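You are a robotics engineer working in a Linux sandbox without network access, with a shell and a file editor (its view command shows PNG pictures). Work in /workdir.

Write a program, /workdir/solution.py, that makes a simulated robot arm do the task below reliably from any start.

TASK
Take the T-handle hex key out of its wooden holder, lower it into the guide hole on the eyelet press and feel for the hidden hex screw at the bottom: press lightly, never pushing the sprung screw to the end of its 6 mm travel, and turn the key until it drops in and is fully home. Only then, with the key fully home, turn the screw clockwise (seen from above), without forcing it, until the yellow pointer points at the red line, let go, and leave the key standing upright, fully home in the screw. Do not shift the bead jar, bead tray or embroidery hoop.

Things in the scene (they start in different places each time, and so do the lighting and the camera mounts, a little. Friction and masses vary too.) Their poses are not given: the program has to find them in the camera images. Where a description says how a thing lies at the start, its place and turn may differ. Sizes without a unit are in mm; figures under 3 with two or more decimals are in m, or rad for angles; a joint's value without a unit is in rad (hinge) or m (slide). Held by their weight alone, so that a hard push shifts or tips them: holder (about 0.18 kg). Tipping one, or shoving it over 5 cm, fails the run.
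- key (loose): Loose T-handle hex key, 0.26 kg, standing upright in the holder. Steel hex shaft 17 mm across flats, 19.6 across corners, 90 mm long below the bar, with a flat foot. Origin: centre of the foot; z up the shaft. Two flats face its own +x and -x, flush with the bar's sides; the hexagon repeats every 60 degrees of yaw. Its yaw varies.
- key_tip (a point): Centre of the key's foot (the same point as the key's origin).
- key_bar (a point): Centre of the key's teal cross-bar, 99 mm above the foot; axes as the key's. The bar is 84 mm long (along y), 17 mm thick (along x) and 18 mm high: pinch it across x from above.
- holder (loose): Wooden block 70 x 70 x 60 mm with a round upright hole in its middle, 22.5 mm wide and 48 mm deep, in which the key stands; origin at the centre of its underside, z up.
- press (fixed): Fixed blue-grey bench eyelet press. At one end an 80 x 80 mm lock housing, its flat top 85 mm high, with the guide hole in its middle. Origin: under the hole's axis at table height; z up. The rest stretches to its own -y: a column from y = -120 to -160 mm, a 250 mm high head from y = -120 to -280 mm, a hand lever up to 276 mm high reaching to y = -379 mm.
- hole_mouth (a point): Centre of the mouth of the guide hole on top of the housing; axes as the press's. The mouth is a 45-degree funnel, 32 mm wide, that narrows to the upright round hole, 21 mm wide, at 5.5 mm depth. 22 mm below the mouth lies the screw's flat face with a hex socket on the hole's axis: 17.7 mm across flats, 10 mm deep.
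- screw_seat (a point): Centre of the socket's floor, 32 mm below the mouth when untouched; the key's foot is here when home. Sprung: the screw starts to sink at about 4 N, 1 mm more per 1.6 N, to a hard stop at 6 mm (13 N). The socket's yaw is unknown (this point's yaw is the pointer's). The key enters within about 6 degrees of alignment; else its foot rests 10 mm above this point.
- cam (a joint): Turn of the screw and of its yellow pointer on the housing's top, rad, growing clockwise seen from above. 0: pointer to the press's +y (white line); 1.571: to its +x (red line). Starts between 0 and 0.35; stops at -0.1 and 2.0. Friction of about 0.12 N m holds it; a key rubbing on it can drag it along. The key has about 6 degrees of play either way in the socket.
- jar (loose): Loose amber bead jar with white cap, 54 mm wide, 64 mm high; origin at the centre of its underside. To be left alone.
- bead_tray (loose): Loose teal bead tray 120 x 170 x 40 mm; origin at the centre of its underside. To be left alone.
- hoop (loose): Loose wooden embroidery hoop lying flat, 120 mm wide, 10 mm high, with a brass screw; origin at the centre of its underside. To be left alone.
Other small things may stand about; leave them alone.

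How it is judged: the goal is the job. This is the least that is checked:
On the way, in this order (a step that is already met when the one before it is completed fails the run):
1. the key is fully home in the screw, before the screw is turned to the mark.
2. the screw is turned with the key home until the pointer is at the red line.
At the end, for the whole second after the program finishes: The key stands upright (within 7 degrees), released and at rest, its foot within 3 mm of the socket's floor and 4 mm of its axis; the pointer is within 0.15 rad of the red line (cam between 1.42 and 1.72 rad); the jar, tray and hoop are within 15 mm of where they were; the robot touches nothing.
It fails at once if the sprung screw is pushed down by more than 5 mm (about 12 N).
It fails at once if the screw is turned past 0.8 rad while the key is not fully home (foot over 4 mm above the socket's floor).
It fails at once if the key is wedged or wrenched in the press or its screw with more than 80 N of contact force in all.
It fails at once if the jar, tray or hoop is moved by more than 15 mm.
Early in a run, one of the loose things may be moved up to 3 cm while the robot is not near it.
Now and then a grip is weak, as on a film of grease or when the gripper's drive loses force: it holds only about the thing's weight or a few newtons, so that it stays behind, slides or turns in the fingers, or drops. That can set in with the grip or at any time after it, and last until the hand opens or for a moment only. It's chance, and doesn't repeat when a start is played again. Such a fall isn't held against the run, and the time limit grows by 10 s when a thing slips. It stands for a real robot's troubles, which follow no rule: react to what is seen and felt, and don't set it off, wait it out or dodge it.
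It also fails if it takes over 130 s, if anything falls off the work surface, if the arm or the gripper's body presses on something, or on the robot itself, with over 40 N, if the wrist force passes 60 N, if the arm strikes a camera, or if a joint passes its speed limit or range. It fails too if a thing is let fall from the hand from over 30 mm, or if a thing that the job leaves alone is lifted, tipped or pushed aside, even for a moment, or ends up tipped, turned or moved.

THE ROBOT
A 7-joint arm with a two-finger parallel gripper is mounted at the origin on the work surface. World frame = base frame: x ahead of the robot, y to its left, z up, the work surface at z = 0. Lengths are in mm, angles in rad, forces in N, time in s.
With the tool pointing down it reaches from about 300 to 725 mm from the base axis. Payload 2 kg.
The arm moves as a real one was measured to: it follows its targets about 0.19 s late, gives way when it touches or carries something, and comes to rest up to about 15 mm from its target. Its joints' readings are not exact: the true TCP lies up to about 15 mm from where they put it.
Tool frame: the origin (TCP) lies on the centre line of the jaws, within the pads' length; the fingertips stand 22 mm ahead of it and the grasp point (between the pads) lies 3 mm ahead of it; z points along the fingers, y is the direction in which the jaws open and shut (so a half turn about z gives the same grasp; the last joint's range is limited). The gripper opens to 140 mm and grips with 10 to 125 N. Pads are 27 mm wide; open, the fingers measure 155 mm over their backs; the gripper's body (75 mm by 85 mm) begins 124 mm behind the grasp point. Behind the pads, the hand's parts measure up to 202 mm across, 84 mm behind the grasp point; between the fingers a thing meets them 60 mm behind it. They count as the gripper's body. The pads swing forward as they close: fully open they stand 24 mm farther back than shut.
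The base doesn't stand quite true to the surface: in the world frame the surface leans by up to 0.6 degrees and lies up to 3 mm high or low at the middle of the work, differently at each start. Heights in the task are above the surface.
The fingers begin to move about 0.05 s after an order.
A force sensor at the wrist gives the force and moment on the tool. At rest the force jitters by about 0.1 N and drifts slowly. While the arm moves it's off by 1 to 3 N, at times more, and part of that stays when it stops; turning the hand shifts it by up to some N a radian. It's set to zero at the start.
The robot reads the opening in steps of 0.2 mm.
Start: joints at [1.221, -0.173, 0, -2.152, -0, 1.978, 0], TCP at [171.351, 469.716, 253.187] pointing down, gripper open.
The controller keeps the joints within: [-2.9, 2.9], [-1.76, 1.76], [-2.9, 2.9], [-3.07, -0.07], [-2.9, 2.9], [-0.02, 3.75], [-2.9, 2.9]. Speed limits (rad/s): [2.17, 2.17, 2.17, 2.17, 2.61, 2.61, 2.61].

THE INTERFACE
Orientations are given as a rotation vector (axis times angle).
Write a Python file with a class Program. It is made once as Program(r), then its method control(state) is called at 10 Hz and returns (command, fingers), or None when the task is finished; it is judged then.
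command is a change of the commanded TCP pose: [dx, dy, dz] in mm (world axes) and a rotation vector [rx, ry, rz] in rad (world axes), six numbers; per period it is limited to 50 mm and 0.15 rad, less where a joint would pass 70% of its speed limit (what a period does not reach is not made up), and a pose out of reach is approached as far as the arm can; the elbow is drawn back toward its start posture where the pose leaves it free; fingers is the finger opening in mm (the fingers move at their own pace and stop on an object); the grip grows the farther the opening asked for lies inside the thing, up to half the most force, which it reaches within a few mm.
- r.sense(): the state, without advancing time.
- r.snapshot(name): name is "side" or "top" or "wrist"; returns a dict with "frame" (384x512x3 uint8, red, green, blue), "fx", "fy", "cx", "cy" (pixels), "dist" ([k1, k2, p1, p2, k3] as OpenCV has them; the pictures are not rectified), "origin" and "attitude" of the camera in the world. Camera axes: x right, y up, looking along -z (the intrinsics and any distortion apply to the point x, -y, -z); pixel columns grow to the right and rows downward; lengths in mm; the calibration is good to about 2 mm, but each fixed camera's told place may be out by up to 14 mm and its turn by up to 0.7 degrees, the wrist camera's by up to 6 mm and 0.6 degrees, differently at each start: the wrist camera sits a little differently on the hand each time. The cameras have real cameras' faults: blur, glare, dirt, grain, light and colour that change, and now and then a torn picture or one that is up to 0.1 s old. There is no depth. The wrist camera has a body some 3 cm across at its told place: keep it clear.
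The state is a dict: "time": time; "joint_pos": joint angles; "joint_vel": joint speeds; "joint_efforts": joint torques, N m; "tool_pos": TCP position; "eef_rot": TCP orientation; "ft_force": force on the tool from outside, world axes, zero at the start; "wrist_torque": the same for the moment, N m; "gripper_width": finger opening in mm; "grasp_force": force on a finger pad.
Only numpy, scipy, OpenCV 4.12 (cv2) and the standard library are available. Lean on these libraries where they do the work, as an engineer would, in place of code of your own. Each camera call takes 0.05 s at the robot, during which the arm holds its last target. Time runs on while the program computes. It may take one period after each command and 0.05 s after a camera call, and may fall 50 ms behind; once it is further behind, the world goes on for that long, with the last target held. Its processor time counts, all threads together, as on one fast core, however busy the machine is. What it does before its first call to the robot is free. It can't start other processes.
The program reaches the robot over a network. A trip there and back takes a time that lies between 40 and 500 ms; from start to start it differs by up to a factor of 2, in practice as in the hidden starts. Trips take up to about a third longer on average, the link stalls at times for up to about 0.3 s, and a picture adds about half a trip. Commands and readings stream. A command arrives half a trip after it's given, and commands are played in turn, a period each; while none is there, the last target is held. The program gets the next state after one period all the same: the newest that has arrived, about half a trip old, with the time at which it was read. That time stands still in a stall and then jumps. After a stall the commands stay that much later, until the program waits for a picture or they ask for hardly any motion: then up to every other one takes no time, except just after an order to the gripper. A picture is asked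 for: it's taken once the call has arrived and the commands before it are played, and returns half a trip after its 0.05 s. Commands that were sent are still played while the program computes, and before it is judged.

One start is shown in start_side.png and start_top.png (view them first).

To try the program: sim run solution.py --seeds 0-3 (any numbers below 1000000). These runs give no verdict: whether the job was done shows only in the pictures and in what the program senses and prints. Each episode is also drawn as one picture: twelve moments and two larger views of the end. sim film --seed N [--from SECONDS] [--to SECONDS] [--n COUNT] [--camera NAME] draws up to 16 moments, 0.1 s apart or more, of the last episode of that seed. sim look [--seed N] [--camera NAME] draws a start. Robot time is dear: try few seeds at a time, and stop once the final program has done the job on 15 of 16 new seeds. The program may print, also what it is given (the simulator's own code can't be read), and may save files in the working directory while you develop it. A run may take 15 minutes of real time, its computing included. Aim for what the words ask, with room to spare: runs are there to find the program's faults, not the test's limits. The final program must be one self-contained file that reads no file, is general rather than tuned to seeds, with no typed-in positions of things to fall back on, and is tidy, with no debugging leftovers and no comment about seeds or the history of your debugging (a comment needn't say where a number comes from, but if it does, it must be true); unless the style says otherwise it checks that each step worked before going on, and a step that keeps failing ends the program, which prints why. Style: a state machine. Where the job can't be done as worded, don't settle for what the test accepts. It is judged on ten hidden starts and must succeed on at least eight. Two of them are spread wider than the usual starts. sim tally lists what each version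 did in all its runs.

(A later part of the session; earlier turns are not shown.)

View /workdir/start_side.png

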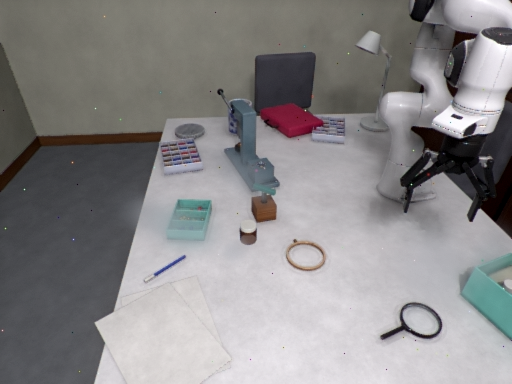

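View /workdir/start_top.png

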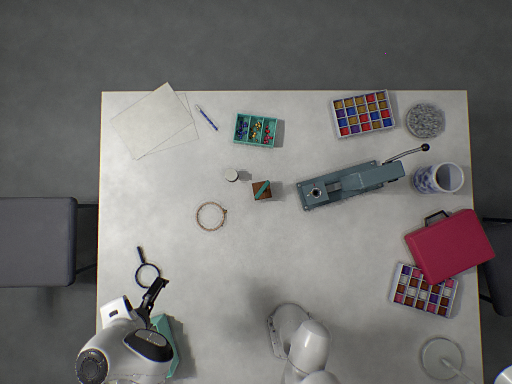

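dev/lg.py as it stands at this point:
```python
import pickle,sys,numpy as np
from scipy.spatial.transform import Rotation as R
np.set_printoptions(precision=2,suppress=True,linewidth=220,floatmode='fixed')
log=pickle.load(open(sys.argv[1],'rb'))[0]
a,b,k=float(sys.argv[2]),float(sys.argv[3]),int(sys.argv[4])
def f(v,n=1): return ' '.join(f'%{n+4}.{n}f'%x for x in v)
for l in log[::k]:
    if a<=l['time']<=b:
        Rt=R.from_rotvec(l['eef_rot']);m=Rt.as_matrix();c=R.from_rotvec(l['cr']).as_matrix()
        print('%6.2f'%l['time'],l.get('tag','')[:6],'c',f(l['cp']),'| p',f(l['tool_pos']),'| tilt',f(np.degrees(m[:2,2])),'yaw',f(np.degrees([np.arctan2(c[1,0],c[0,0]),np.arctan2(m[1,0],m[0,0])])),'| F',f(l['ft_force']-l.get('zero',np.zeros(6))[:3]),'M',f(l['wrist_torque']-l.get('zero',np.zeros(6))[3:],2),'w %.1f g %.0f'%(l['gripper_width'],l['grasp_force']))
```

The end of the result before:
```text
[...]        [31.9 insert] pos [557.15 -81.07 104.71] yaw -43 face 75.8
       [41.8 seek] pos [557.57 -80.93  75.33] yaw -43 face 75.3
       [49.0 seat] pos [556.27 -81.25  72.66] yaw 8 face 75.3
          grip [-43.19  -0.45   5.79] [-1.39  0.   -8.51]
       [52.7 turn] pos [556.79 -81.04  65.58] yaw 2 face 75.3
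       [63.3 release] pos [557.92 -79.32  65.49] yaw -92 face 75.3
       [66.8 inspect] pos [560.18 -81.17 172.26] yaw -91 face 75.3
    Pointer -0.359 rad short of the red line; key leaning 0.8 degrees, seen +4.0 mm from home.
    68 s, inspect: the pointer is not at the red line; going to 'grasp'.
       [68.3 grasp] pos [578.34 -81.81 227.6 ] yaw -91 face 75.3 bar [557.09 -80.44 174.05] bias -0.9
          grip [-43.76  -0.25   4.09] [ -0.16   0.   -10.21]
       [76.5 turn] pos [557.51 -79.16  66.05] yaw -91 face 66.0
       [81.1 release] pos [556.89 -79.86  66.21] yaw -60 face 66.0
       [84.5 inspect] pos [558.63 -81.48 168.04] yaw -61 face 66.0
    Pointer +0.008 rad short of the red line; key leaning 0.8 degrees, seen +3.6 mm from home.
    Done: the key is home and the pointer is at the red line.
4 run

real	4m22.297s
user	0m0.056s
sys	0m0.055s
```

```bash
cd /workdir; python3 dev/lg.py data/r_1279801.pkl 41 54 3; echo; python3 dev/lg.py data/r_10894549.pkl 26 63 5; echo;  python3 dev/lg.py data/r_10604623.pkl 48 65 3
```

```text
 41.07 insert c 468.8 -43.6 172.4 | p 465.6 -45.1 173.8 | tilt   0.1  -0.1 yaw -29.7 -29.9 | F   0.1   0.9   0.2 M   0.40  -0.12  -0.00 w 14.9 g 61
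 41.42 insert c 468.9 -43.2 171.3 | p 465.7 -45.0 173.0 | tilt   0.1  -0.1 yaw -29.7 -29.9 | F   0.3   0.3   0.2 M   0.27  -0.10   0.00 w 14.9 g 61
 41.67 insert c 469.1 -42.8 170.1 | p 465.7 -44.9 172.3 | tilt   0.1  -0.1 yaw -29.7 -29.9 | F   0.1   0.3   0.1 M   0.17  -0.09  -0.01 w 14.9 g 61
 42.03 insert c 469.2 -42.7 169.0 | p 465.8 -44.8 170.8 | tilt   0.1  -0.1 yaw -29.7 -29.9 | F   0.2   0.4   0.3 M   0.08  -0.09  -0.00 w 14.9 g 61
 42.26 insert c 469.3 -42.6 167.8 | p 465.8 -44.7 169.9 | tilt   0.0  -0.1 yaw -29.7 -29.9 | F   0.0  -0.2   0.2 M   0.04  -0.07  -0.01 w 14.9 g 61
 42.58 insert c 469.4 -42.5 166.7 | p 465.8 -44.6 168.6 | tilt   0.0  -0.1 yaw -29.7 -29.9 | F   0.2   0.1   0.2 M   0.05  -0.07   0.00 w 14.9 g 61
 42.91 insert c 469.5 -42.5 165.5 | p 465.9 -44.6 167.3 | tilt   0.0  -0.1 yaw -29.7 -29.9 | F   0.1   0.0   0.1 M   0.04  -0.06  -0.01 w 14.9 g 61
 43.23 insert c 469.6 -42.5 164.4 | p 466.0 -44.6 166.1 | tilt   0.0  -0.1 yaw -29.7 -29.9 | F   0.3   0.0   0.3 M   0.02  -0.05  -0.01 w 14.9 g 61
 43.52 insert c 469.6 -42.4 163.2 | p 466.0 -44.6 165.0 | tilt   0.0  -0.1 yaw -29.7 -29.9 | F   0.2   0.1   0.2 M   0.05  -0.05  -0.00 w 14.9 g 61
 43.79 insert c 469.7 -42.4 162.1 | p 466.0 -44.6 163.9 | tilt   0.0  -0.1 yaw -29.7 -29.9 | F  -0.0   0.0   0.4 M   0.07  -0.04   0.00 w 14.9 g 61
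 44.08 insert c 469.7 -42.3 161.0 | p 466.1 -44.6 162.8 | tilt   0.0  -0.1 yaw -29.7 -29.9 | F   0.0  -0.0   0.2 M   0.09  -0.04  -0.00 w 14.9 g 61
 44.34 insert c 469.8 -42.2 159.8 | p 466.1 -44.6 161.9 | tilt   0.0  -0.1 yaw -29.7 -29.9 | F   0.2   0.3   0.2 M   0.09  -0.04  -0.01 w 14.9 g 61
 44.73 insert c 469.8 -42.1 158.7 | p 466.2 -44.5 160.5 | tilt   0.0  -0.1 yaw -29.7 -29.9 | F  -0.1   0.1   1.0 M   0.09   0.05  -0.00 w 14.9 g 61
 44.98 insert c 469.7 -42.0 157.7 | p 466.2 -44.5 160.4 | tilt   0.0  -0.1 yaw -29.7 -29.9 | F  -0.3   0.2   1.3 M   0.11   0.09  -0.00 w 14.9 g 61
 45.33 insert c 469.5 -41.8 157.0 | p 466.2 -44.5 160.3 | tilt   0.0  -0.1 yaw -29.7 -29.9 | F  -0.4   0.2   2.1 M   0.10   0.20  -0.00 w 14.9 g 62
 45.59 insert c 469.2 -41.7 156.5 | p 466.3 -44.5 160.3 | tilt   0.1  -0.1 yaw -29.7 -29.8 | F  -0.6   0.4   2.7 M   0.10   0.27  -0.01 w 14.9 g 62
 45.92 insert c 468.8 -41.6 156.2 | p 466.3 -44.5 160.2 | tilt   0.1  -0.1 yaw -29.7 -29.9 | F  -0.8   0.3   3.3 M   0.10   0.34   0.00 w 14.9 g 62
 46.20 insert c 468.3 -41.5 156.1 | p 466.3 -44.5 160.1 | tilt   0.1  -0.1 yaw -29.7 -29.9 | F  -0.9   0.2   3.9 M   0.08   0.38   0.00 w 14.9 g 62
 46.52 back_o c 468.0 -41.4 159.1 | p 466.0 -44.0 156.4 | tilt   0.1  -0.1 yaw -29.7 -29.9 | F   0.4  -0.0  -0.3 M   0.05  -0.18   0.00 w 14.9 g 61
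 46.79 back_o c 468.3 -41.3 162.1 | p 466.1 -43.9 154.9 | tilt   0.1  -0.1 yaw -29.7 -29.9 | F   0.4   0.2   0.3 M   0.09  -0.16  -0.01 w 14.9 g 61
 47.13 back_o c 468.5 -41.1 165.1 | p 466.1 -43.9 155.0 | tilt   0.1  -0.1 yaw -29.7 -29.9 | F   0.5   0.0   0.3 M   0.10  -0.16  -0.00 w 14.9 g 61
 47.42 back_o c 468.8 -41.0 168.1 | p 466.0 -43.9 154.9 | tilt   0.1  -0.1 yaw -29.7 -29.9 | F   0.6  -0.0   0.4 M   0.09  -0.15   0.01 w 14.9 g 61
 47.72 back_o c 469.0 -40.9 171.1 | p 466.2 -43.9 155.1 | tilt   0.1  -0.1 yaw -29.7 -29.9 | F   0.2   0.1   0.3 M   0.02  -0.00   0.00 w 14.9 g 61
 48.01 back_o c 468.9 -40.9 172.7 | p 466.9 -44.0 156.3 | tilt   0.3  -0.1 yaw -29.7 -29.9 | F  -1.3   0.2  -0.1 M   0.08   0.55   0.01 w 14.9 g 61
 48.31 back_o c 468.1 -40.7 173.6 | p 467.0 -44.0 156.9 | tilt   0.4  -0.1 yaw -29.7 -29.9 | F  -1.6   0.2  -0.4 M   0.09   0.78   0.02 w 14.9 g 61
 48.63 back_o c 467.2 -40.7 174.5 | p 466.8 -43.9 159.0 | tilt   0.5  -0.1 yaw -29.7 -29.9 | F  -1.7   0.0  -0.1 M   0.04   0.72   0.01 w 14.9 g 61
 48.93 back_o c 466.3 -40.6 175.4 | p 466.7 -43.9 160.1 | tilt   0.5  -0.1 yaw -29.7 -29.9 | F  -1.3   0.2  -0.1 M   0.04   0.65   0.01 w 14.9 g 61
 49.22 back_o c 465.5 -40.5 176.3 | p 466.9 -43.8 161.4 | tilt   0.6  -0.1 yaw -29.7 -29.9 | F  -1.1   0.1  -0.2 M   0.07   0.53   0.01 w 14.9 g 61
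 49.52 back_o c 465.0 -40.4 177.2 | p 466.7 -43.7 162.5 | tilt   0.6  -0.1 yaw -29.7 -29.9 | F  -1.1   0.3  -0.1 M   0.04   0.43   0.00 w 14.9 g 61
 49.82 back_o c 464.6 -40.4 178.1 | p 466.5 -43.7 163.6 | tilt   0.7  -0.1 yaw -29.7 -29.9 | F  -0.6  -0.1   0.1 M   0.01   0.35   0.01 w 14.9 g 61
 50.12 back_o c 464.3 -40.4 179.0 | p 466.4 -43.7 164.9 | tilt   0.7  -0.1 yaw -29.7 -29.9 | F  -0.7  -0.3   0.1 M  -0.01   0.30   0.00 w 14.9 g 61
 50.38 back_o c 464.0 -40.5 179.9 | p 466.4 -43.7 165.8 | tilt   0.7  -0.1 yaw -29.7 -29.9 | F  -0.3  -0.2  -0.3 M  -0.04   0.24   0.00 w 14.9 g 61
 50.72 back_o c 463.8 -40.5 180.8 | p 466.4 -43.7 167.0 | tilt   0.6  -0.1 yaw -29.7 -29.9 | F  -0.3  -0.2  -0.1 M  -0.06   0.21   0.00 w 14.9 g 61
 51.02 back_o c 463.7 -40.6 181.7 | p 466.5 -43.7 168.0 | tilt   0.6  -0.1 yaw -29.7 -29.9 | F  -0.2  -0.2  -0.0 M  -0.08   0.17  -0.01 w 14.9 g 61
 51.30 back_o c 463.6 -40.8 182.6 | p 466.5 -43.7 168.9 | tilt   0.5  -0.1 yaw -29.7 -29.9 | F  -0.2  -0.1  -0.0 M  -0.08   0.16  -0.00 w 14.9 g 61
 51.62 back_o c 463.5 -40.9 183.4 | p 466.6 -43.7 169.9 | tilt   0.4  -0.1 yaw -29.7 -29.9 | F  -0.2  -0.0  -0.3 M  -0.08   0.14   0.00 w 14.9 g 61
 51.89 back_o c 463.4 -40.9 184.0 | p 466.6 -43.8 170.8 | tilt   0.4  -0.1 yaw -29.7 -29.9 | F  -0.2  -0.2  -0.2 M  -0.06   0.12   0.01 w 14.9 g 61

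 26.74 carry c 589.6  33.1 210.1 | p 590.0  31.8 214.8 | tilt   0.6  -0.4 yaw -40.9 -41.4 | F  -0.1   0.4  -0.4 M   0.03   0.02   0.01 w 14.7 g 61
 27.27 carry c 590.8  34.4 210.1 | p 587.8  30.4 205.3 | tilt  -0.3  -0.5 yaw -40.9 -41.3 | F  -0.2   0.7  -0.9 M   0.03  -0.03   0.01 w 14.7 g 61
 27.74 carry c 591.6  35.1 209.5 | p 587.5  30.5 204.0 | tilt  -0.5  -0.5 yaw -40.9 -41.3 | F  -0.1   0.4  -0.4 M   0.03  -0.04   0.01 w 14.7 g 61
 28.26 carry c 592.4  35.7 209.1 | p 587.5  30.8 204.0 | tilt  -0.5  -0.5 yaw -40.9 -41.3 | F  -0.1   0.6  -0.6 M   0.02  -0.03   0.01 w 14.7 g 61
 28.76 carry c 593.3  36.5 208.7 | p 587.5  30.7 204.0 | tilt  -0.5  -0.5 yaw -40.9 -41.3 | F  -0.2   0.5  -0.6 M   0.01  -0.04   0.02 w 14.7 g 61
 29.26 carry c 594.1  36.9 208.3 | p 587.5  31.3 204.0 | tilt  -0.5  -0.4 yaw -40.9 -41.2 | F  -0.2   0.4  -0.6 M   0.02  -0.03   0.01 w 14.7 g 61
 29.73 carry c 595.0  37.1 207.9 | p 587.5  31.9 204.0 | tilt  -0.5  -0.2 yaw -40.9 -41.2 | F  -0.2   0.2  -0.6 M  -0.01  -0.04   0.02 w 14.7 g 61
 30.27 carry c 595.1  37.2 207.4 | p 588.6  32.1 204.3 | tilt  -0.3  -0.2 yaw -40.9 -41.2 | F  -0.1   0.5  -0.3 M  -0.01  -0.02   0.02 w 14.7 g 61
 30.77 insert c 595.1  37.2 207.0 | p 589.5  32.4 204.5 | tilt  -0.1  -0.1 yaw -40.9 -41.2 | F   0.1   0.0   0.1 M  -0.00   0.00  -0.01 w 14.7 g 61
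 31.27 insert c 595.0  37.2 205.0 | p 589.6  32.3 204.4 | tilt  -0.1  -0.1 yaw -40.9 -41.2 | F  -0.0  -0.1  -0.1 M  -0.01   0.01   0.01 w 14.7 g 61
 31.73 insert c 594.9  37.1 202.9 | p 590.3  32.4 203.1 | tilt  -0.1  -0.1 yaw -40.9 -41.2 | F   0.1   0.0  -0.0 M  -0.01   0.02   0.00 w 14.7 g 61
 32.27 insert c 594.8  37.1 200.9 | p 591.1  32.4 201.4 | tilt  -0.1  -0.1 yaw -40.9 -41.2 | F   0.2  -0.0   0.0 M  -0.01   0.02   0.00 w 14.7 g 61
 32.77 insert c 594.7  37.0 198.9 | p 591.1  32.4 199.2 | tilt  -0.0  -0.1 yaw -40.9 -41.2 | F   0.1   0.0  -0.1 M  -0.01   0.02   0.00 w 14.7 g 61
 33.26 insert c 594.7  37.0 196.8 | p 591.0  32.3 197.3 | tilt  -0.0  -0.1 yaw -40.9 -41.2 | F   0.2   0.1  -0.0 M  -0.01  -0.01  -0.01 w 14.7 g 61
 33.77 insert c 594.6  36.9 194.8 | p 590.9  32.3 195.2 | tilt   0.0  -0.0 yaw -40.9 -41.2 | F   0.1  -0.3  -0.1 M  -0.02   0.02   0.00 w 14.7 g 61
 34.28 insert c 594.6  36.9 192.9 | p 590.9  32.2 193.2 | tilt   0.0  -0.0 yaw -40.9 -41.2 | F   0.2   0.0   0.0 M  -0.00   0.01  -0.00 w 14.7 g 61
 34.77 insert c 594.5  36.9 190.9 | p 590.8  32.2 191.3 | tilt   0.0  -0.0 yaw -40.9 -41.2 | F   0.1  -0.2  -0.1 M  -0.01   0.02   0.01 w 14.7 g 61
 35.24 insert c 594.5  36.8 188.8 | p 590.8  32.2 189.4 | tilt   0.0  -0.0 yaw -40.9 -41.2 | F   0.0  -0.1  -0.0 M  -0.02   0.01   0.02 w 14.7 g 61
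 35.75 insert c 594.4  36.8 186.8 | p 590.7  32.1 187.4 | tilt   0.0  -0.0 yaw -40.9 -41.2 | F  -0.0   0.1  -0.2 M  -0.00   0.02   0.01 w 14.7 g 61
 36.24 insert c 594.4  36.8 184.7 | p 590.7  32.1 185.4 | tilt   0.0  -0.0 yaw -40.9 -41.2 | F  -0.0   0.0   0.1 M  -0.01   0.02   0.01 w 14.7 g 61
 36.73 insert c 594.3  36.8 182.7 | p 590.6  32.1 183.4 | tilt   0.0  -0.0 yaw -40.9 -41.2 | F   0.1  -0.1   0.2 M  -0.02   0.02   0.00 w 14.7 g 61
 37.19 insert c 594.1  36.7 180.7 | p 590.1  32.0 181.6 | tilt  -0.0  -0.0 yaw -40.9 -41.2 | F  -0.2  -0.1  -0.0 M  -0.04   0.08   0.01 w 14.7 g 61
 37.78 insert c 594.0  36.7 179.1 | p 590.1  32.0 179.5 | tilt  -0.0  -0.0 yaw -40.9 -41.2 | F  -0.3  -0.2   0.1 M  -0.03   0.07  -0.01 w 14.7 g 61
 38.28 insert c 593.8  36.6 177.1 | p 590.0  31.9 177.7 | tilt   0.0  -0.0 yaw -40.9 -41.2 | F  -0.1  -0.4  -0.0 M  -0.01   0.06   0.01 w 14.7 g 61
 38.77 insert c 593.7  36.5 175.1 | p 590.0  32.0 175.8 | tilt   0.0  -0.0 yaw -40.9 -41.2 | F   0.0  -0.3  -0.1 M  -0.01   0.05   0.00 w 14.7 g 61
 39.27 insert c 593.6  36.5 173.0 | p 590.0  32.0 173.7 | tilt   0.1  -0.0 yaw -40.9 -41.2 | F  -0.1  -0.4   0.2 M   0.00   0.04   0.02 w 14.7 g 61
 39.77 insert c 593.6  36.5 171.1 | p 589.9  31.9 171.7 | tilt   0.1  -0.0 yaw -40.9 -41.2 | F  -0.2  -0.1  -0.0 M  -0.01   0.04   0.01 w 14.7 g 61
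 40.26 insert c 593.5  36.5 169.1 | p 589.9  31.9 169.8 | tilt   0.1  -0.0 yaw -40.9 -41.2 | F   0.0  -0.1  -0.0 M  -0.02   0.04  -0.00 w 14.7 g 61
 40.76 insert c 593.4  36.5 167.1 | p 589.8  31.9 167.8 | tilt   0.1  -0.0 yaw -40.9 -41.2 | F  -0.0  -0.2   0.3 M  -0.01   0.03   0.01 w 14.7 g 61
 41.25 insert c 593.3  36.5 165.3 | p 589.8  31.9 166.3 | tilt   0.1  -0.0 yaw -40.9 -41.2 | F  -0.2  -0.0   1.0 M  -0.01   0.11   0.01 w 14.7 g 61
 41.77 insert c 593.0  36.4 164.0 | p 589.8  31.9 166.2 | tilt   0.1  -0.0 yaw -40.9 -41.2 | F  -0.4   0.1   2.1 M  -0.01   0.22   0.00 w 14.7 g 61
 42.23 insert c 592.4  36.4 163.3 | p 589.9  31.9 166.1 | tilt   0.1  -0.0 yaw -40.9 -41.2 | F  -0.8  -0.1   3.3 M  -0.02   0.33   0.01 w 14.7 g 62
 42.77 releas c 591.6  36.4 163.3 | p 589.9  31.9 166.0 | tilt   0.1  -0.0 yaw -40.9 -41.2 | F  -0.9  -0.1   3.8 M  -0.02   0.38   0.02 w 14.7 g 62
 43.27 releas c 590.7  36.3 165.3 | p 589.9  31.9 165.9 | tilt   0.1  -0.0 yaw -41.2 -41.2 | F  -0.9  -0.1   4.1 M  -0.03   0.39   0.00 w 14.7 g 62
 43.78 releas c 589.9  36.3 167.4 | p 589.8  32.0 165.9 | tilt   0.1   0.0 yaw -41.2 -41.2 | F  -0.8   0.1   3.5 M   0.01   0.27   0.00 w 14.7 g 62
 44.27 releas c 589.2  36.3 169.1 | p 589.8  32.0 165.9 | tilt   0.1   0.0 yaw -41.2 -41.2 | F  -0.6  -0.1   3.4 M   0.01   0.27  -0.00 w 14.7 g 62
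 44.77 releas c 589.2  36.3 169.1 | p 589.8  32.0 165.9 | tilt   0.1   0.0 yaw -41.2 -41.2 | F  -0.6  -0.1   3.0 M   0.00   0.27   0.01 w 14.7 g 62
 45.26 releas c 589.2  36.3 169.1 | p 590.2  32.1 166.9 | tilt   0.2   0.0 yaw -41.2 -41.2 | F  -0.2  -0.1   3.1 M  -0.00   0.04   0.01 w 24.1 g 0
 45.77 releas c 589.8  33.8 190.3 | p 590.2  32.1 166.9 | tilt   0.2   0.0 yaw -41.2 -41.2 | F  -0.2  -0.1   3.0 M   0.01   0.04   0.01 w 84.1 g 0
 46.25 inspec c 596.4  39.8 211.6 | p 592.7  32.3 172.9 | tilt   0.8   0.1 yaw -41.2 -41.2 | F   0.1  -0.5   2.8 M   0.00   0.06   0.02 w 84.1 g 0
 46.78 inspec c 602.7  47.6 219.1 | p 596.6  33.7 203.0 | tilt   0.9   0.1 yaw -41.2 -41.1 | F  -0.0  -0.5   3.1 M  -0.06   0.08   0.02 w 84.1 g 0
 47.27 inspec c 602.7  47.6 219.1 | p 603.8  46.1 220.2 | tilt   1.2   0.3 yaw -41.2 -40.4 | F  -0.4   0.1   2.9 M  -0.03   0.07   0.01 w 84.1 g 0
 48.31 grasp c 596.1  40.1 210.5 | p 604.1  46.1 218.4 | tilt   1.0   0.3 yaw -41.6 -40.4 | F  -0.1   0.1   3.1 M  -0.00   0.07   0.01 w 84.1 g 0
 48.79 grasp c 589.6  32.7 201.8 | p 603.6  45.4 217.2 | tilt   0.9   0.3 yaw -42.0 -40.5 | F   0.3   0.2   3.3 M   0.04   0.02   0.02 w 46.0 g 0
 49.32 grasp c 589.6  32.7 201.8 | p 590.4  33.5 201.6 | tilt  -1.0   0.0 yaw -42.0 -41.5 | F  -0.0   0.2   2.8 M  -0.01   0.01   0.01 w 46.0 g 0
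 49.82 grasp c 589.0  32.1 189.0 | p 590.5  33.5 201.6 | tilt  -1.0   0.0 yaw -42.0 -41.5 | F  -0.0  -0.1   3.1 M  -0.02   0.01   0.02 w 46.0 g 0
 50.32 grasp c 587.9  31.7 173.0 | p 591.8  33.5 193.9 | tilt  -0.3   0.1 yaw -42.0 -41.5 | F  -0.3   0.3   2.8 M  -0.01   0.02   0.01 w 46.0 g 0
 50.81 grasp c 588.9  31.5 157.0 | p 588.6  33.3 179.5 | tilt  -0.1   0.1 yaw -42.0 -41.5 | F   0.1  -0.0   3.2 M  -0.01   0.04   0.02 w 46.0 g 0
 51.32 grasp c 590.9  31.3 155.9 | p 586.4  33.1 165.8 | tilt  -0.1   0.1 yaw -42.0 -41.5 | F  -0.4   0.4   3.0 M  -0.01   0.05   0.01 w 46.0 g 0
 51.77 grasp c 591.6  31.1 154.6 | p 587.3  33.2 158.6 | tilt  -0.1   0.1 yaw -42.0 -41.5 | F  -0.0   0.2   2.9 M  -0.00   0.04   0.01 w 46.0 g 0
 52.29 grasp c 592.2  30.9 153.4 | p 587.8  33.2 158.8 | tilt  -0.0   0.1 yaw -42.0 -41.5 | F  -0.2  -0.0   2.9 M   0.00   0.04   0.02 w 46.0 g 0
 52.81 grasp c 592.4  30.7 153.2 | p 588.5  33.2 157.0 | tilt  -0.0   0.1 yaw -42.0 -41.5 | F  -0.4  -0.1   3.0 M  -0.01   0.05   0.01 w 46.0 g 0
 53.31 grasp c 592.6  30.6 153.3 | p 588.6  33.1 156.3 | tilt  -0.0   0.1 yaw -42.0 -41.6 | F   0.2  -0.0   2.8 M   0.00   0.01   0.00 w 46.0 g 0
 53.74 grasp c 592.6  30.6 153.3 | p 588.6  33.0 156.3 | tilt  -0.0   0.1 yaw -42.0 -41.6 | F   0.1   0.0   2.7 M   0.01  -0.00  -0.00 w 25.5 g 0
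 54.32 back_o c 592.6  30.6 154.3 | p 588.8  33.0 156.4 | tilt   0.0   0.1 yaw -42.0 -41.6 | F  -0.1   0.1   3.9 M   0.10   0.15   0.01 w 14.7 g 62
 55.62 back_o c 592.3  30.8 159.3 | p 588.8  33.0 156.4 | tilt   0.0   0.1 yaw -42.0 -41.6 | F  -0.3   0.3   4.0 M   0.08   0.16   0.01 w 14.7 g 62
 56.10 back_o c 591.9  30.8 164.3 | p 588.9  33.0 156.5 | tilt   0.0   0.1 yaw -42.0 -41.6 | F  -1.0  -0.1   3.8 M  -0.00   0.36  -0.00 w 14.7 g 62
 56.62 back_o c 591.6  30.7 169.3 | p 589.2  33.0 156.8 | tilt   0.1   0.1 yaw -42.0 -41.6 | F  -0.5   0.1   0.7 M  -0.00   0.13   0.02 w 14.7 g 61
 57.12 back_o c 591.3  30.7 170.8 | p 589.5  33.0 157.0 | tilt   0.1   0.1 yaw -42.0 -41.6 | F  -0.8  -0.0  -0.5 M   0.03   0.45  -0.01 w 14.7 g 61
 57.61 back_o c 590.2  30.8 172.3 | p 589.6  33.0 157.3 | tilt   0.1   0.1 yaw -42.0 -41.6 | F  -1.4   0.3  -0.6 M   0.13   0.58   0.00 w 14.7 g 61
 58.12 back_o c 589.0  31.0 173.8 | p 589.7  33.0 158.5 | tilt   0.0   0.1 yaw -42.0 -41.6 | F  -1.3   0.4  -0.5 M   0.13   0.51  -0.01 w 14.7 g 61
 58.62 back_o c 588.0  31.2 175.3 | p 589.5  32.9 160.3 | tilt   0.0   0.1 yaw -42.0 -41.6 | F  -1.0   0.4  -0.7 M   0.09   0.40  -0.00 w 14.7 g 61
 59.05 back_o c 587.3  31.3 176.8 | p 589.4  32.8 161.9 | tilt   0.1   0.1 yaw -42.0 -41.6 | F  -0.8   0.3  -0.7 M   0.07   0.32   0.00 w 14.7 g 61
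 59.58 back_o c 586.8  31.4 178.3 | p 589.3  32.8 163.8 | tilt   0.1   0.1 yaw -42.0 -41.6 | F  -0.4   0.4  -0.4 M   0.10   0.26  -0.00 w 14.7 g 61
 60.10 back_o c 586.4  31.5 179.8 | p 589.2  32.7 165.5 | tilt   0.1   0.1 yaw -42.0 -41.6 | F  -0.4   0.4  -0.5 M   0.11   0.20   0.01 w 14.7 g 61
 60.63 back_o c 586.2  31.7 181.3 | p 589.6  32.6 167.6 | tilt   0.1   0.1 yaw -42.0 -41.6 | F  -0.3   0.4  -0.5 M   0.08   0.12   0.01 w 14.7 g 61

 48.36 seek c 556.2 -78.0 171.1 | p 558.5 -81.5 174.4 | tilt   0.2   0.0 yaw   9.1   3.1 | F   0.6   2.1   4.2 M  -0.09   0.16  -0.08 w 14.5 g 62
 48.62 seek c 556.0 -78.0 171.2 | p 558.5 -81.5 174.3 | tilt   0.2   0.0 yaw  11.2   5.2 | F   0.6   2.5   4.0 M  -0.05   0.16  -0.07 w 14.5 g 62
 48.98 seat c 556.0 -78.1 171.1 | p 557.5 -81.1 172.2 | tilt   0.1   0.0 yaw   9.4   7.7 | F   2.5   2.1  -0.1 M  -0.11  -0.58  -0.07 w 14.5 g 62
 49.27 seat c 556.7 -78.2 170.0 | p 557.3 -81.1 170.8 | tilt   0.2   0.0 yaw   8.5   9.7 | F   2.3   2.5  -0.0 M  -0.08  -0.58  -0.09 w 14.5 g 62
 49.58 seat c 557.6 -78.4 168.8 | p 557.2 -81.1 170.7 | tilt   0.1   0.0 yaw   7.6  11.4 | F   2.5   2.5  -0.1 M  -0.09  -0.59  -0.08 w 14.5 g 62
 49.88 seat c 558.5 -78.4 167.6 | p 557.3 -81.4 170.5 | tilt   0.2   0.1 yaw   6.7  10.1 | F   2.5   2.9   0.1 M  -0.01  -0.60  -0.08 w 14.5 g 62
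 50.18 seat c 559.3 -78.4 166.4 | p 557.4 -81.4 169.3 | tilt   0.1   0.1 yaw   5.8   9.2 | F   2.3   2.7  -0.1 M   0.00  -0.57  -0.08 w 14.5 g 62
 50.48 seat c 560.1 -78.4 165.2 | p 557.7 -81.3 167.7 | tilt   0.1   0.2 yaw   4.9   8.3 | F   2.7   2.9  -0.0 M   0.04  -0.55  -0.08 w 14.5 g 62
 50.73 seat c 560.9 -78.3 164.1 | p 557.8 -81.3 166.5 | tilt   0.0   0.2 yaw   4.0   7.5 | F   2.3   2.6   0.3 M   0.06  -0.53  -0.08 w 14.5 g 62
 51.07 seat c 561.6 -78.2 163.0 | p 558.0 -81.4 165.2 | tilt  -0.0   0.2 yaw   3.1   6.5 | F   2.0   2.8   1.2 M   0.11  -0.42  -0.06 w 14.5 g 62
 51.34 seat c 562.2 -78.0 162.1 | p 558.1 -81.4 165.1 | tilt  -0.0   0.2 yaw   2.8   5.7 | F   1.9   2.8   1.4 M   0.14  -0.36  -0.03 w 14.5 g 62
 51.62 seat c 562.6 -77.8 161.4 | p 558.1 -81.4 165.1 | tilt  -0.0   0.2 yaw   0.4   5.0 | F   1.7   2.8   2.0 M   0.16  -0.26   0.02 w 14.5 g 62
 51.95 seat c 562.9 -77.5 160.9 | p 558.2 -81.4 165.1 | tilt   0.0   0.2 yaw   1.5   4.3 | F   1.4   3.0   2.9 M   0.17  -0.16   0.03 w 14.5 g 62
 52.27 seat c 563.1 -77.1 160.6 | p 558.2 -81.4 165.1 | tilt   0.0   0.2 yaw   4.3   2.7 | F   1.6   3.2   3.1 M   0.16  -0.08   0.06 w 14.5 g 62
 52.56 seat c 563.1 -76.9 160.4 | p 558.2 -81.4 165.1 | tilt   0.0   0.2 yaw   5.5   2.1 | F   1.2   2.3   3.5 M   0.04  -0.01   0.05 w 14.5 g 62
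 53.42 turn c 563.1 -77.1 160.5 | p 558.3 -81.1 165.0 | tilt   0.0   0.2 yaw   3.1   4.9 | F   0.9   1.7   3.9 M  -0.36   0.12  -0.07 w 14.5 g 62
 53.82 turn c 562.9 -77.6 160.6 | p 558.3 -81.1 164.9 | tilt   0.0   0.2 yaw   0.7   4.9 | F   0.7   1.5   4.0 M  -0.34   0.12  -0.06 w 14.5 g 62
 54.12 turn c 562.7 -78.1 160.8 | p 558.3 -81.1 165.0 | tilt   0.0   0.2 yaw  -1.0   4.0 | F   1.0   1.6   3.9 M  -0.39   0.12  -0.04 w 14.5 g 62
 54.41 turn c 562.6 -78.7 160.9 | p 558.3 -81.1 165.0 | tilt   0.0   0.2 yaw  -2.8   2.1 | F   0.9   1.4   3.7 M  -0.40   0.13   0.07 w 14.5 g 62
 54.67 turn c 562.4 -79.2 161.0 | p 558.3 -81.1 165.0 | tilt   0.0   0.2 yaw  -4.2   0.8 | F   0.6   1.1   3.9 M  -0.40   0.14   0.07 w 14.5 g 62
 55.02 turn c 562.1 -79.8 161.1 | p 558.3 -81.1 165.0 | tilt   0.0   0.2 yaw  -6.1  -1.1 | F   0.5   1.1   4.0 M  -0.41   0.17   0.07 w 14.5 g 62
 55.31 turn c 561.9 -80.3 161.2 | p 558.3 -81.1 165.0 | tilt   0.0   0.2 yaw  -7.6  -2.6 | F   1.0   1.4   3.9 M  -0.30   0.17   0.06 w 14.5 g 62
 55.61 turn c 561.6 -80.7 161.4 | p 558.3 -81.2 165.0 | tilt   0.0   0.2 yaw  -9.4  -4.3 | F   0.7   1.1   3.8 M  -0.16   0.16   0.08 w 14.5 g 62
 55.90 turn c 561.4 -80.9 161.5 | p 558.3 -81.2 165.0 | tilt   0.0   0.2 yaw -11.0  -6.0 | F   0.6   1.7   3.9 M  -0.09   0.17   0.07 w 14.5 g 62
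 56.19 turn c 561.1 -81.0 161.7 | p 558.3 -81.3 165.0 | tilt   0.0   0.2 yaw -12.5  -7.5 | F   0.5   1.7   4.1 M  -0.02   0.16   0.06 w 14.5 g 62
 56.49 turn c 560.9 -81.0 161.9 | p 558.3 -81.3 165.0 | tilt   0.0   0.2 yaw -14.2  -9.2 | F   0.8   2.0   4.3 M   0.02   0.16   0.08 w 14.5 g 62
 56.80 turn c 560.6 -80.9 162.1 | p 558.3 -81.3 165.0 | tilt   0.0   0.2 yaw -15.8 -10.7 | F   0.8   1.7   3.9 M   0.04   0.17   0.08 w 14.5 g 62
 57.10 turn c 560.4 -80.9 162.2 | p 558.3 -81.3 165.0 | tilt   0.0   0.2 yaw -17.5 -12.5 | F   0.5   1.3   3.8 M   0.03   0.18   0.09 w 14.5 g 62
 57.42 turn c 560.1 -80.8 162.3 | p 558.3 -81.3 165.0 | tilt   0.0   0.2 yaw -19.1 -14.1 | F   0.7   1.6   3.6 M   0.04   0.19   0.08 w 14.5 g 62
 57.70 turn c 559.8 -80.8 162.5 | p 558.3 -81.3 165.0 | tilt   0.0   0.2 yaw -20.7 -15.7 | F   0.5   1.4   4.1 M   0.02   0.21   0.08 w 14.5 g 62
 58.02 turn c 559.5 -80.8 162.6 | p 558.3 -81.3 165.0 | tilt   0.0   0.2 yaw -25.2 -17.3 | F   0.4   1.1   3.7 M   0.01   0.20   0.09 w 14.5 g 62
 58.30 turn c 559.1 -80.8 162.7 | p 558.3 -81.3 165.0 | tilt   0.0   0.2 yaw -29.7 -18.9 | F   0.5   1.6   3.9 M   0.01   0.22   0.10 w 14.5 g 62
 58.59 turn c 558.7 -80.8 162.8 | p 558.3 -81.3 165.0 | tilt   0.0   0.2 yaw -34.2 -22.5 | F   0.3   1.2   3.9 M   0.08   0.22   0.10 w 14.5 g 62
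 58.83 turn c 558.3 -80.7 163.0 | p 558.2 -81.4 165.0 | tilt   0.0   0.2 yaw -38.7 -25.9 | F   0.2   0.7   3.9 M   0.12   0.24   0.10 w 14.5 g 62
 59.19 turn c 557.9 -80.6 163.1 | p 558.3 -81.4 165.0 | tilt   0.0   0.2 yaw -43.2 -31.4 | F   0.5   0.9   3.8 M   0.17   0.24   0.11 w 14.5 g 62
 59.48 turn c 557.4 -80.3 163.2 | p 558.2 -81.4 165.0 | tilt   0.0   0.2 yaw -47.7 -35.8 | F  -0.1   1.1   4.3 M   0.21   0.28   0.12 w 14.5 g 62
 59.82 turn c 556.9 -80.0 163.4 | p 558.2 -81.4 165.0 | tilt   0.0   0.2 yaw -52.2 -40.8 | F  -0.5   0.6   3.3 M   0.22   0.32   0.12 w 14.5 g 62
 60.02 turn c 556.4 -79.8 163.5 | p 558.2 -81.4 165.0 | tilt   0.0   0.2 yaw -56.7 -44.0 | F  -0.4   0.8   4.0 M   0.20   0.28   0.12 w 14.5 g 62
 60.41 turn c 555.9 -79.5 163.6 | p 558.2 -81.3 164.9 | tilt  -0.0   0.2 yaw -61.2 -49.7 | F  -0.5   0.0   3.8 M   0.12   0.24   0.14 w 14.5 g 62
 60.67 turn c 555.5 -79.4 163.7 | p 558.2 -81.3 164.9 | tilt  -0.0   0.2 yaw -65.7 -53.8 | F  -0.8  -0.1   3.7 M   0.10   0.22   0.14 w 14.5 g 62
 61.01 turn c 555.1 -79.3 163.9 | p 558.1 -81.3 164.8 | tilt  -0.0   0.1 yaw -70.2 -58.8 | F  -0.6  -0.4   4.1 M   0.05   0.17   0.14 w 14.5 g 62
 61.29 turn c 554.8 -79.2 164.1 | p 558.1 -81.2 164.8 | tilt  -0.0   0.1 yaw -74.7 -63.0 | F  -1.1  -0.3   4.3 M   0.02   0.14   0.14 w 14.5 g 62
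 61.58 turn c 554.4 -79.2 164.3 | p 558.1 -81.2 164.8 | tilt  -0.0   0.1 yaw -79.2 -67.4 | F  -1.1  -0.6   4.1 M   0.00   0.13   0.13 w 14.5 g 62
 61.88 turn c 554.2 -79.2 164.6 | p 558.1 -81.1 164.8 | tilt  -0.0   0.1 yaw -83.7 -71.9 | F  -1.5  -1.0   4.4 M  -0.04   0.09   0.13 w 14.5 g 62
 62.21 turn c 554.0 -79.2 164.8 | p 558.0 -81.1 164.9 | tilt  -0.0   0.1 yaw -88.2 -76.8 | F  -0.9  -0.9   3.6 M  -0.03   0.02   0.14 w 14.5 g 62
 62.48 turn c 553.9 -79.2 164.9 | p 557.9 -81.1 165.0 | tilt  -0.0   0.1 yaw -92.7 -81.0 | F  -1.6  -1.1   3.7 M  -0.07  -0.08   0.13 w 14.5 g 62
 62.82 turn c 554.0 -79.2 164.9 | p 557.9 -81.1 165.0 | tilt  -0.0   0.1 yaw -94.2 -86.0 | F  -1.4  -1.3   3.4 M  -0.08  -0.13   0.13 w 14.5 g 62
 63.05 turn c 554.2 -79.3 164.9 | p 557.8 -81.1 165.0 | tilt   0.0   0.1 yaw -94.2 -89.5 | F  -1.9  -1.2   3.3 M  -0.08  -0.13   0.14 w 14.5 g 62
 63.40 releas c 554.4 -79.4 165.6 | p 557.8 -81.0 165.0 | tilt   0.0   0.1 yaw -94.2 -92.8 | F  -1.8  -1.0   3.4 M  -0.11  -0.15   0.13 w 14.5 g 62
 63.67 releas c 554.7 -79.5 166.6 | p 557.9 -81.0 165.0 | tilt   0.0   0.1 yaw -90.1 -93.1 | F  -1.8  -1.2   3.6 M  -0.10  -0.15   0.14 w 14.5 g 62
 64.02 releas c 554.9 -79.6 167.6 | p 557.8 -81.0 165.0 | tilt   0.0   0.1 yaw -90.1 -93.1 | F  -2.0  -1.1   3.2 M  -0.10  -0.16   0.13 w 14.5 g 62
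 64.29 releas c 555.1 -79.8 168.5 | p 557.9 -80.9 165.0 | tilt   0.0   0.1 yaw -90.1 -92.3 | F  -2.1  -1.0   3.0 M  -0.24  -0.11   0.07 w 14.5 g 62
 64.58 releas c 555.3 -80.0 169.3 | p 557.8 -80.9 165.0 | tilt   0.0   0.1 yaw -90.1 -90.9 | F  -2.0  -1.4   2.2 M  -0.25  -0.11   0.02 w 14.5 g 62
 64.91 releas c 555.4 -80.3 169.7 | p 557.9 -80.9 165.0 | tilt   0.0   0.1 yaw -90.1 -90.9 | F  -1.9  -1.4   2.0 M  -0.26  -0.13   0.02 w 14.5 g 62
```

```bash
cd /workdir; cat > dev/bias.py <<'E'
import pickle,glob,numpy as np
from scipy.spatial.transform import Rotation as R
np.set_printoptions(precision=2,suppress=True,linewidth=220)
for fn in ['r_9717323','r_11698527','r_10604623','r_7343508','r_1279801']:
    log=pickle.load(open(f'data/{fn}.pkl','rb'))[0]
    m=R.from_rotvec([l['eef_rot'] for l in log]).as_matrix();yaw=np.degrees(np.arctan2(m[:,1,0],m[:,0,0]))
    W=np.array([np.r_[l['ft_force'],l['wrist_torque']] for l in log]);g=np.array([l['grasp_force'] for l in log]);q7=np.degrees([l['joint_pos'][6] for l in log])
    print(fn)
    for a in range(-120,80,20):
        k=(g<1)&(yaw>=a)&(yaw<a+20)
        if k.sum()>2: print('  ',a,k.sum(),'q7 %.0f'%q7[k].mean(),W[k].mean(0),W[k].std(0)[[2,5]])
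E
python3 dev/bias.py; python3 dev/lg.py data/r_10604623.pkl 41 49 6
python3 - <<'E'
import pickle,cv2,numpy as np
rows=[]
for fn in ['r_10894549','r_7343508','r_10604623']:
    pics=pickle.load(open(f'/workdir/data/{fn}.pkl','rb'))[1]
    im=[cv2.resize(p['frame'][155:225,268:318,::-1],None,fx=7,fy=7,interpolation=cv2.INTER_CUBIC) for p in pics if p['tag'] in('grasp','lift','carry','seat')][:4]
    rows.append(np.hstack(im))
cv2.imwrite('/workdir/m1.png',np.vstack(rows))
E
```

View /workdir/m1.png

```text
r_9717323
   -120 30 q7 113 [ -2.08 -10.33  -0.04  -0.24   0.06  -0.08] [0.37 0.01]
   -100 103 q7 109 [ -0.72 -10.32   0.05  -0.23   0.05  -0.09] [0.29 0.01]
   -80 3 q7 71 [ 1.6  -9.7   0.03 -0.23 -0.01 -0.09] [0.15 0.  ]
   -60 6 q7 50 [ 2.97 -8.45  0.03 -0.21 -0.04 -0.08] [0.3  0.01]
   -40 17 q7 27 [ 4.   -6.84 -0.11 -0.18 -0.07 -0.07] [0.13 0.01]
   -20 5 q7 8 [ 4.13 -5.24 -0.14 -0.15 -0.08 -0.06] [0.6  0.01]
   0 3 q7 -12 [ 3.6  -2.86 -0.12 -0.12 -0.08 -0.05] [0.13 0.01]
   20 4 q7 -31 [ 3.19 -1.34 -0.33 -0.09 -0.07 -0.03] [0.4  0.01]
   40 5 q7 -53 [ 1.53 -0.62  0.22 -0.06 -0.04 -0.01] [0.64 0.01]
   60 142 q7 -54 [ 0.08  0.03 -0.01 -0.02 -0.   -0.  ] [0.34 0.01]
r_11698527
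   -120 20 q7 118 [-3.93  5.71  0.22  0.16  0.02 -0.12] [0.27 0.01]
   -100 34 q7 97 [-5.02  4.68  0.3   0.14  0.09 -0.11] [0.48 0.01]
   -80 8 q7 80 [-5.36  3.93  0.21  0.12  0.06 -0.09] [0.31 0.01]
   -60 8 q7 60 [-5.47  2.22  0.26  0.1   0.08 -0.06] [0.42 0.01]
   -40 20 q7 37 [-5.08  1.23 -0.08  0.07  0.11 -0.05] [0.31 0.  ]
   -20 8 q7 21 [-4.27  0.3  -0.07  0.04  0.09 -0.03] [0.42 0.01]
   0 8 q7 4 [-3.2  -0.38  0.06  0.01  0.07 -0.01] [0.36 0.01]
   20 8 q7 -13 [-2.21 -0.66 -0.12  0.    0.04 -0.  ] [0.45 0.01]
   40 23 q7 -31 [-0.66 -0.39 -0.07 -0.01  0.    0.  ] [0.37 0.01]
   60 177 q7 -45 [-0.15 -0.06 -0.02 -0.03  0.01  0.  ] [0.33 0.01]
r_10604623
   -100 103 q7 82 [-1.42 -5.51 -0.02 -0.05  0.1   0.19] [0.26 0.01]
   -80 29 q7 53 [ 0.24 -5.23 -0.09 -0.06  0.1   0.18] [0.4  0.01]
   -60 85 q7 67 [ 0.27 -5.44  0.04 -0.06  0.08  0.19] [0.27 0.01]
   -40 4 q7 22 [ 1.69 -4.66  0.3  -0.06  0.1   0.17] [0.34 0.01]
   -20 4 q7 3 [ 1.6  -3.46  0.38 -0.05  0.08  0.13] [0.56 0.01]
   0 4 q7 -21 [ 1.65 -2.13  0.06 -0.05  0.06  0.09] [0.2 0. ]
   20 4 q7 -40 [ 1.28 -1.45  0.09 -0.04  0.04  0.06] [0.28 0.01]
   40 32 q7 -60 [ 0.61 -0.29  0.08 -0.04  0.01  0.02] [0.32 0.01]
   60 37 q7 -12 [-0.02  0.01 -0.13  0.01 -0.01  0.  ] [0.51 0.01]
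r_7343508
   -120 70 q7 120 [ 4.16  3.09 -0.03  0.23 -0.09 -0.06] [0.22 0.01]
   -100 15 q7 121 [ 3.76  3.5  -0.1   0.27 -0.11 -0.07] [0.35 0.01]
   -80 4 q7 88 [ 3.05  3.74  0.25  0.26 -0.03 -0.07] [0.49 0.01]
   -60 6 q7 55 [ 2.09  3.99 -0.26  0.18  0.03 -0.05] [0.66 0.01]
   -40 17 q7 40 [ 1.42  3.92  0.04  0.2   0.08 -0.05] [0.18 0.01]
   -20 4 q7 14 [-0.1   3.52 -0.33  0.16  0.1  -0.04] [0.26 0.01]
   0 4 q7 -6 [-0.11  2.33  0.2   0.11  0.1  -0.03] [0.17 0.01]
   20 3 q7 -26 [ 0.1   1.7  -0.15  0.06  0.08 -0.02] [0.24 0.01]
   40 5 q7 -46 [-0.15  0.81  0.11  0.02  0.05 -0.01] [0.24 0.01]
   60 62 q7 -35 [ 0.11  0.09 -0.08 -0.   -0.01  0.  ] [0.49 0.01]
r_1279801
   -100 87 q7 99 [-1.09 -1.78 -0.23  0.09  0.05 -0.  ] [0.29 0.01]
   -80 7 q7 73 [-0.87 -1.77 -0.42  0.08  0.11 -0.01] [0.56 0.  ]
   -60 21 q7 46 [-0.74 -1.8  -0.36  0.08  0.11 -0.01] [0.25 0.01]
   -40 5 q7 27 [-0.08 -1.74 -0.35  0.06  0.09 -0.01] [0.18 0.  ]
   -20 4 q7 8 [ 0.16 -1.59 -0.04  0.04  0.08 -0.01] [0.19 0.01]
   0 4 q7 -17 [-0.07 -1.43 -0.04  0.01  0.07 -0.01] [0.23 0.  ]
   20 3 q7 -33 [ 0.36 -0.62 -0.41 -0.01  0.05 -0.01] [0.2  0.01]
   40 24 q7 -56 [ 0.21 -0.2  -0.33 -0.03  0.02  0.  ] [0.24 0.01]
   60 40 q7 -16 [-0.05 -0.03 -0.23 -0.   -0.01  0.  ] [0.49 0.01]
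 41.18 insert c 561.5 -78.6 171.2 | p 558.4 -81.9 174.9 | tilt   0.1  -0.0 yaw -42.8 -43.0 | F  -0.5   0.2   2.9 M   0.04   0.27   0.00 w 14.5 g 62
 41.77 seek c 560.7 -78.4 170.8 | p 558.4 -81.9 174.8 | tilt   0.1  -0.0 yaw -41.8 -43.0 | F  -0.7   0.2   3.7 M   0.03   0.31   0.01 w 14.5 g 62
 42.37 seek c 560.0 -78.2 170.7 | p 558.3 -81.9 174.6 | tilt   0.2  -0.0 yaw -36.6 -42.5 | F  -0.4   0.1   4.1 M   0.02   0.29  -0.01 w 14.5 g 62
 42.98 seek c 559.4 -78.0 170.7 | p 558.4 -81.6 174.5 | tilt   0.2  -0.0 yaw -31.3 -37.3 | F  -0.1   0.2   4.2 M   0.03   0.26  -0.01 w 14.5 g 62
 43.58 seek c 558.9 -77.8 170.7 | p 558.5 -81.4 174.5 | tilt   0.2  -0.0 yaw -26.2 -32.2 | F   0.3   0.4   3.9 M   0.03   0.20  -0.02 w 14.5 g 62
 44.17 seek c 558.5 -77.6 170.7 | p 558.6 -81.3 174.5 | tilt   0.2  -0.0 yaw -21.8 -27.8 | F   0.8   0.3   4.4 M  -0.00   0.14  -0.03 w 14.5 g 62
 44.78 seek c 558.3 -77.6 170.7 | p 558.7 -81.3 174.6 | tilt   0.2   0.0 yaw -17.1 -23.1 | F   0.8   0.7   4.0 M  -0.05   0.10  -0.04 w 14.5 g 62
 45.35 seek c 558.2 -77.6 170.7 | p 558.7 -81.3 174.6 | tilt   0.2   0.0 yaw -12.8 -18.8 | F   0.5   0.7   4.1 M  -0.07   0.11  -0.03 w 14.5 g 62
 45.93 seek c 557.9 -77.7 170.8 | p 558.7 -81.3 174.5 | tilt   0.2   0.0 yaw  -8.5 -14.4 | F   0.8   1.3   4.0 M  -0.06   0.17  -0.04 w 14.5 g 62
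 46.58 seek c 557.5 -77.7 170.9 | p 558.6 -81.3 174.4 | tilt   0.2   0.0 yaw  -3.7  -9.7 | F   0.5   1.4   4.2 M  -0.05   0.20  -0.06 w 14.5 g 62
 47.17 seek c 557.0 -77.7 171.0 | p 558.6 -81.3 174.4 | tilt   0.2   0.0 yaw   0.6  -5.4 | F   0.4   1.6   3.9 M  -0.05   0.19  -0.05 w 14.5 g 62
 47.78 seek c 556.6 -77.8 171.0 | p 558.6 -81.4 174.4 | tilt   0.2   0.0 yaw   4.7  -0.9 | F   1.0   1.8   4.0 M  -0.10   0.15  -0.05 w 14.5 g 62
 48.36 seek c 556.2 -78.0 171.1 | p 558.5 -81.5 174.4 | tilt   0.2   0.0 yaw   9.1   3.1 | F   0.6   2.1   4.2 M  -0.09   0.16  -0.08 w 14.5 g 62
 48.98 seat c 556.0 -78.1 171.1 | p 557.5 -81.1 172.2 | tilt   0.1   0.0 yaw   9.4   7.7 | F   2.5   2.1  -0.1 M  -0.11  -0.58  -0.07 w 14.5 g 62
```

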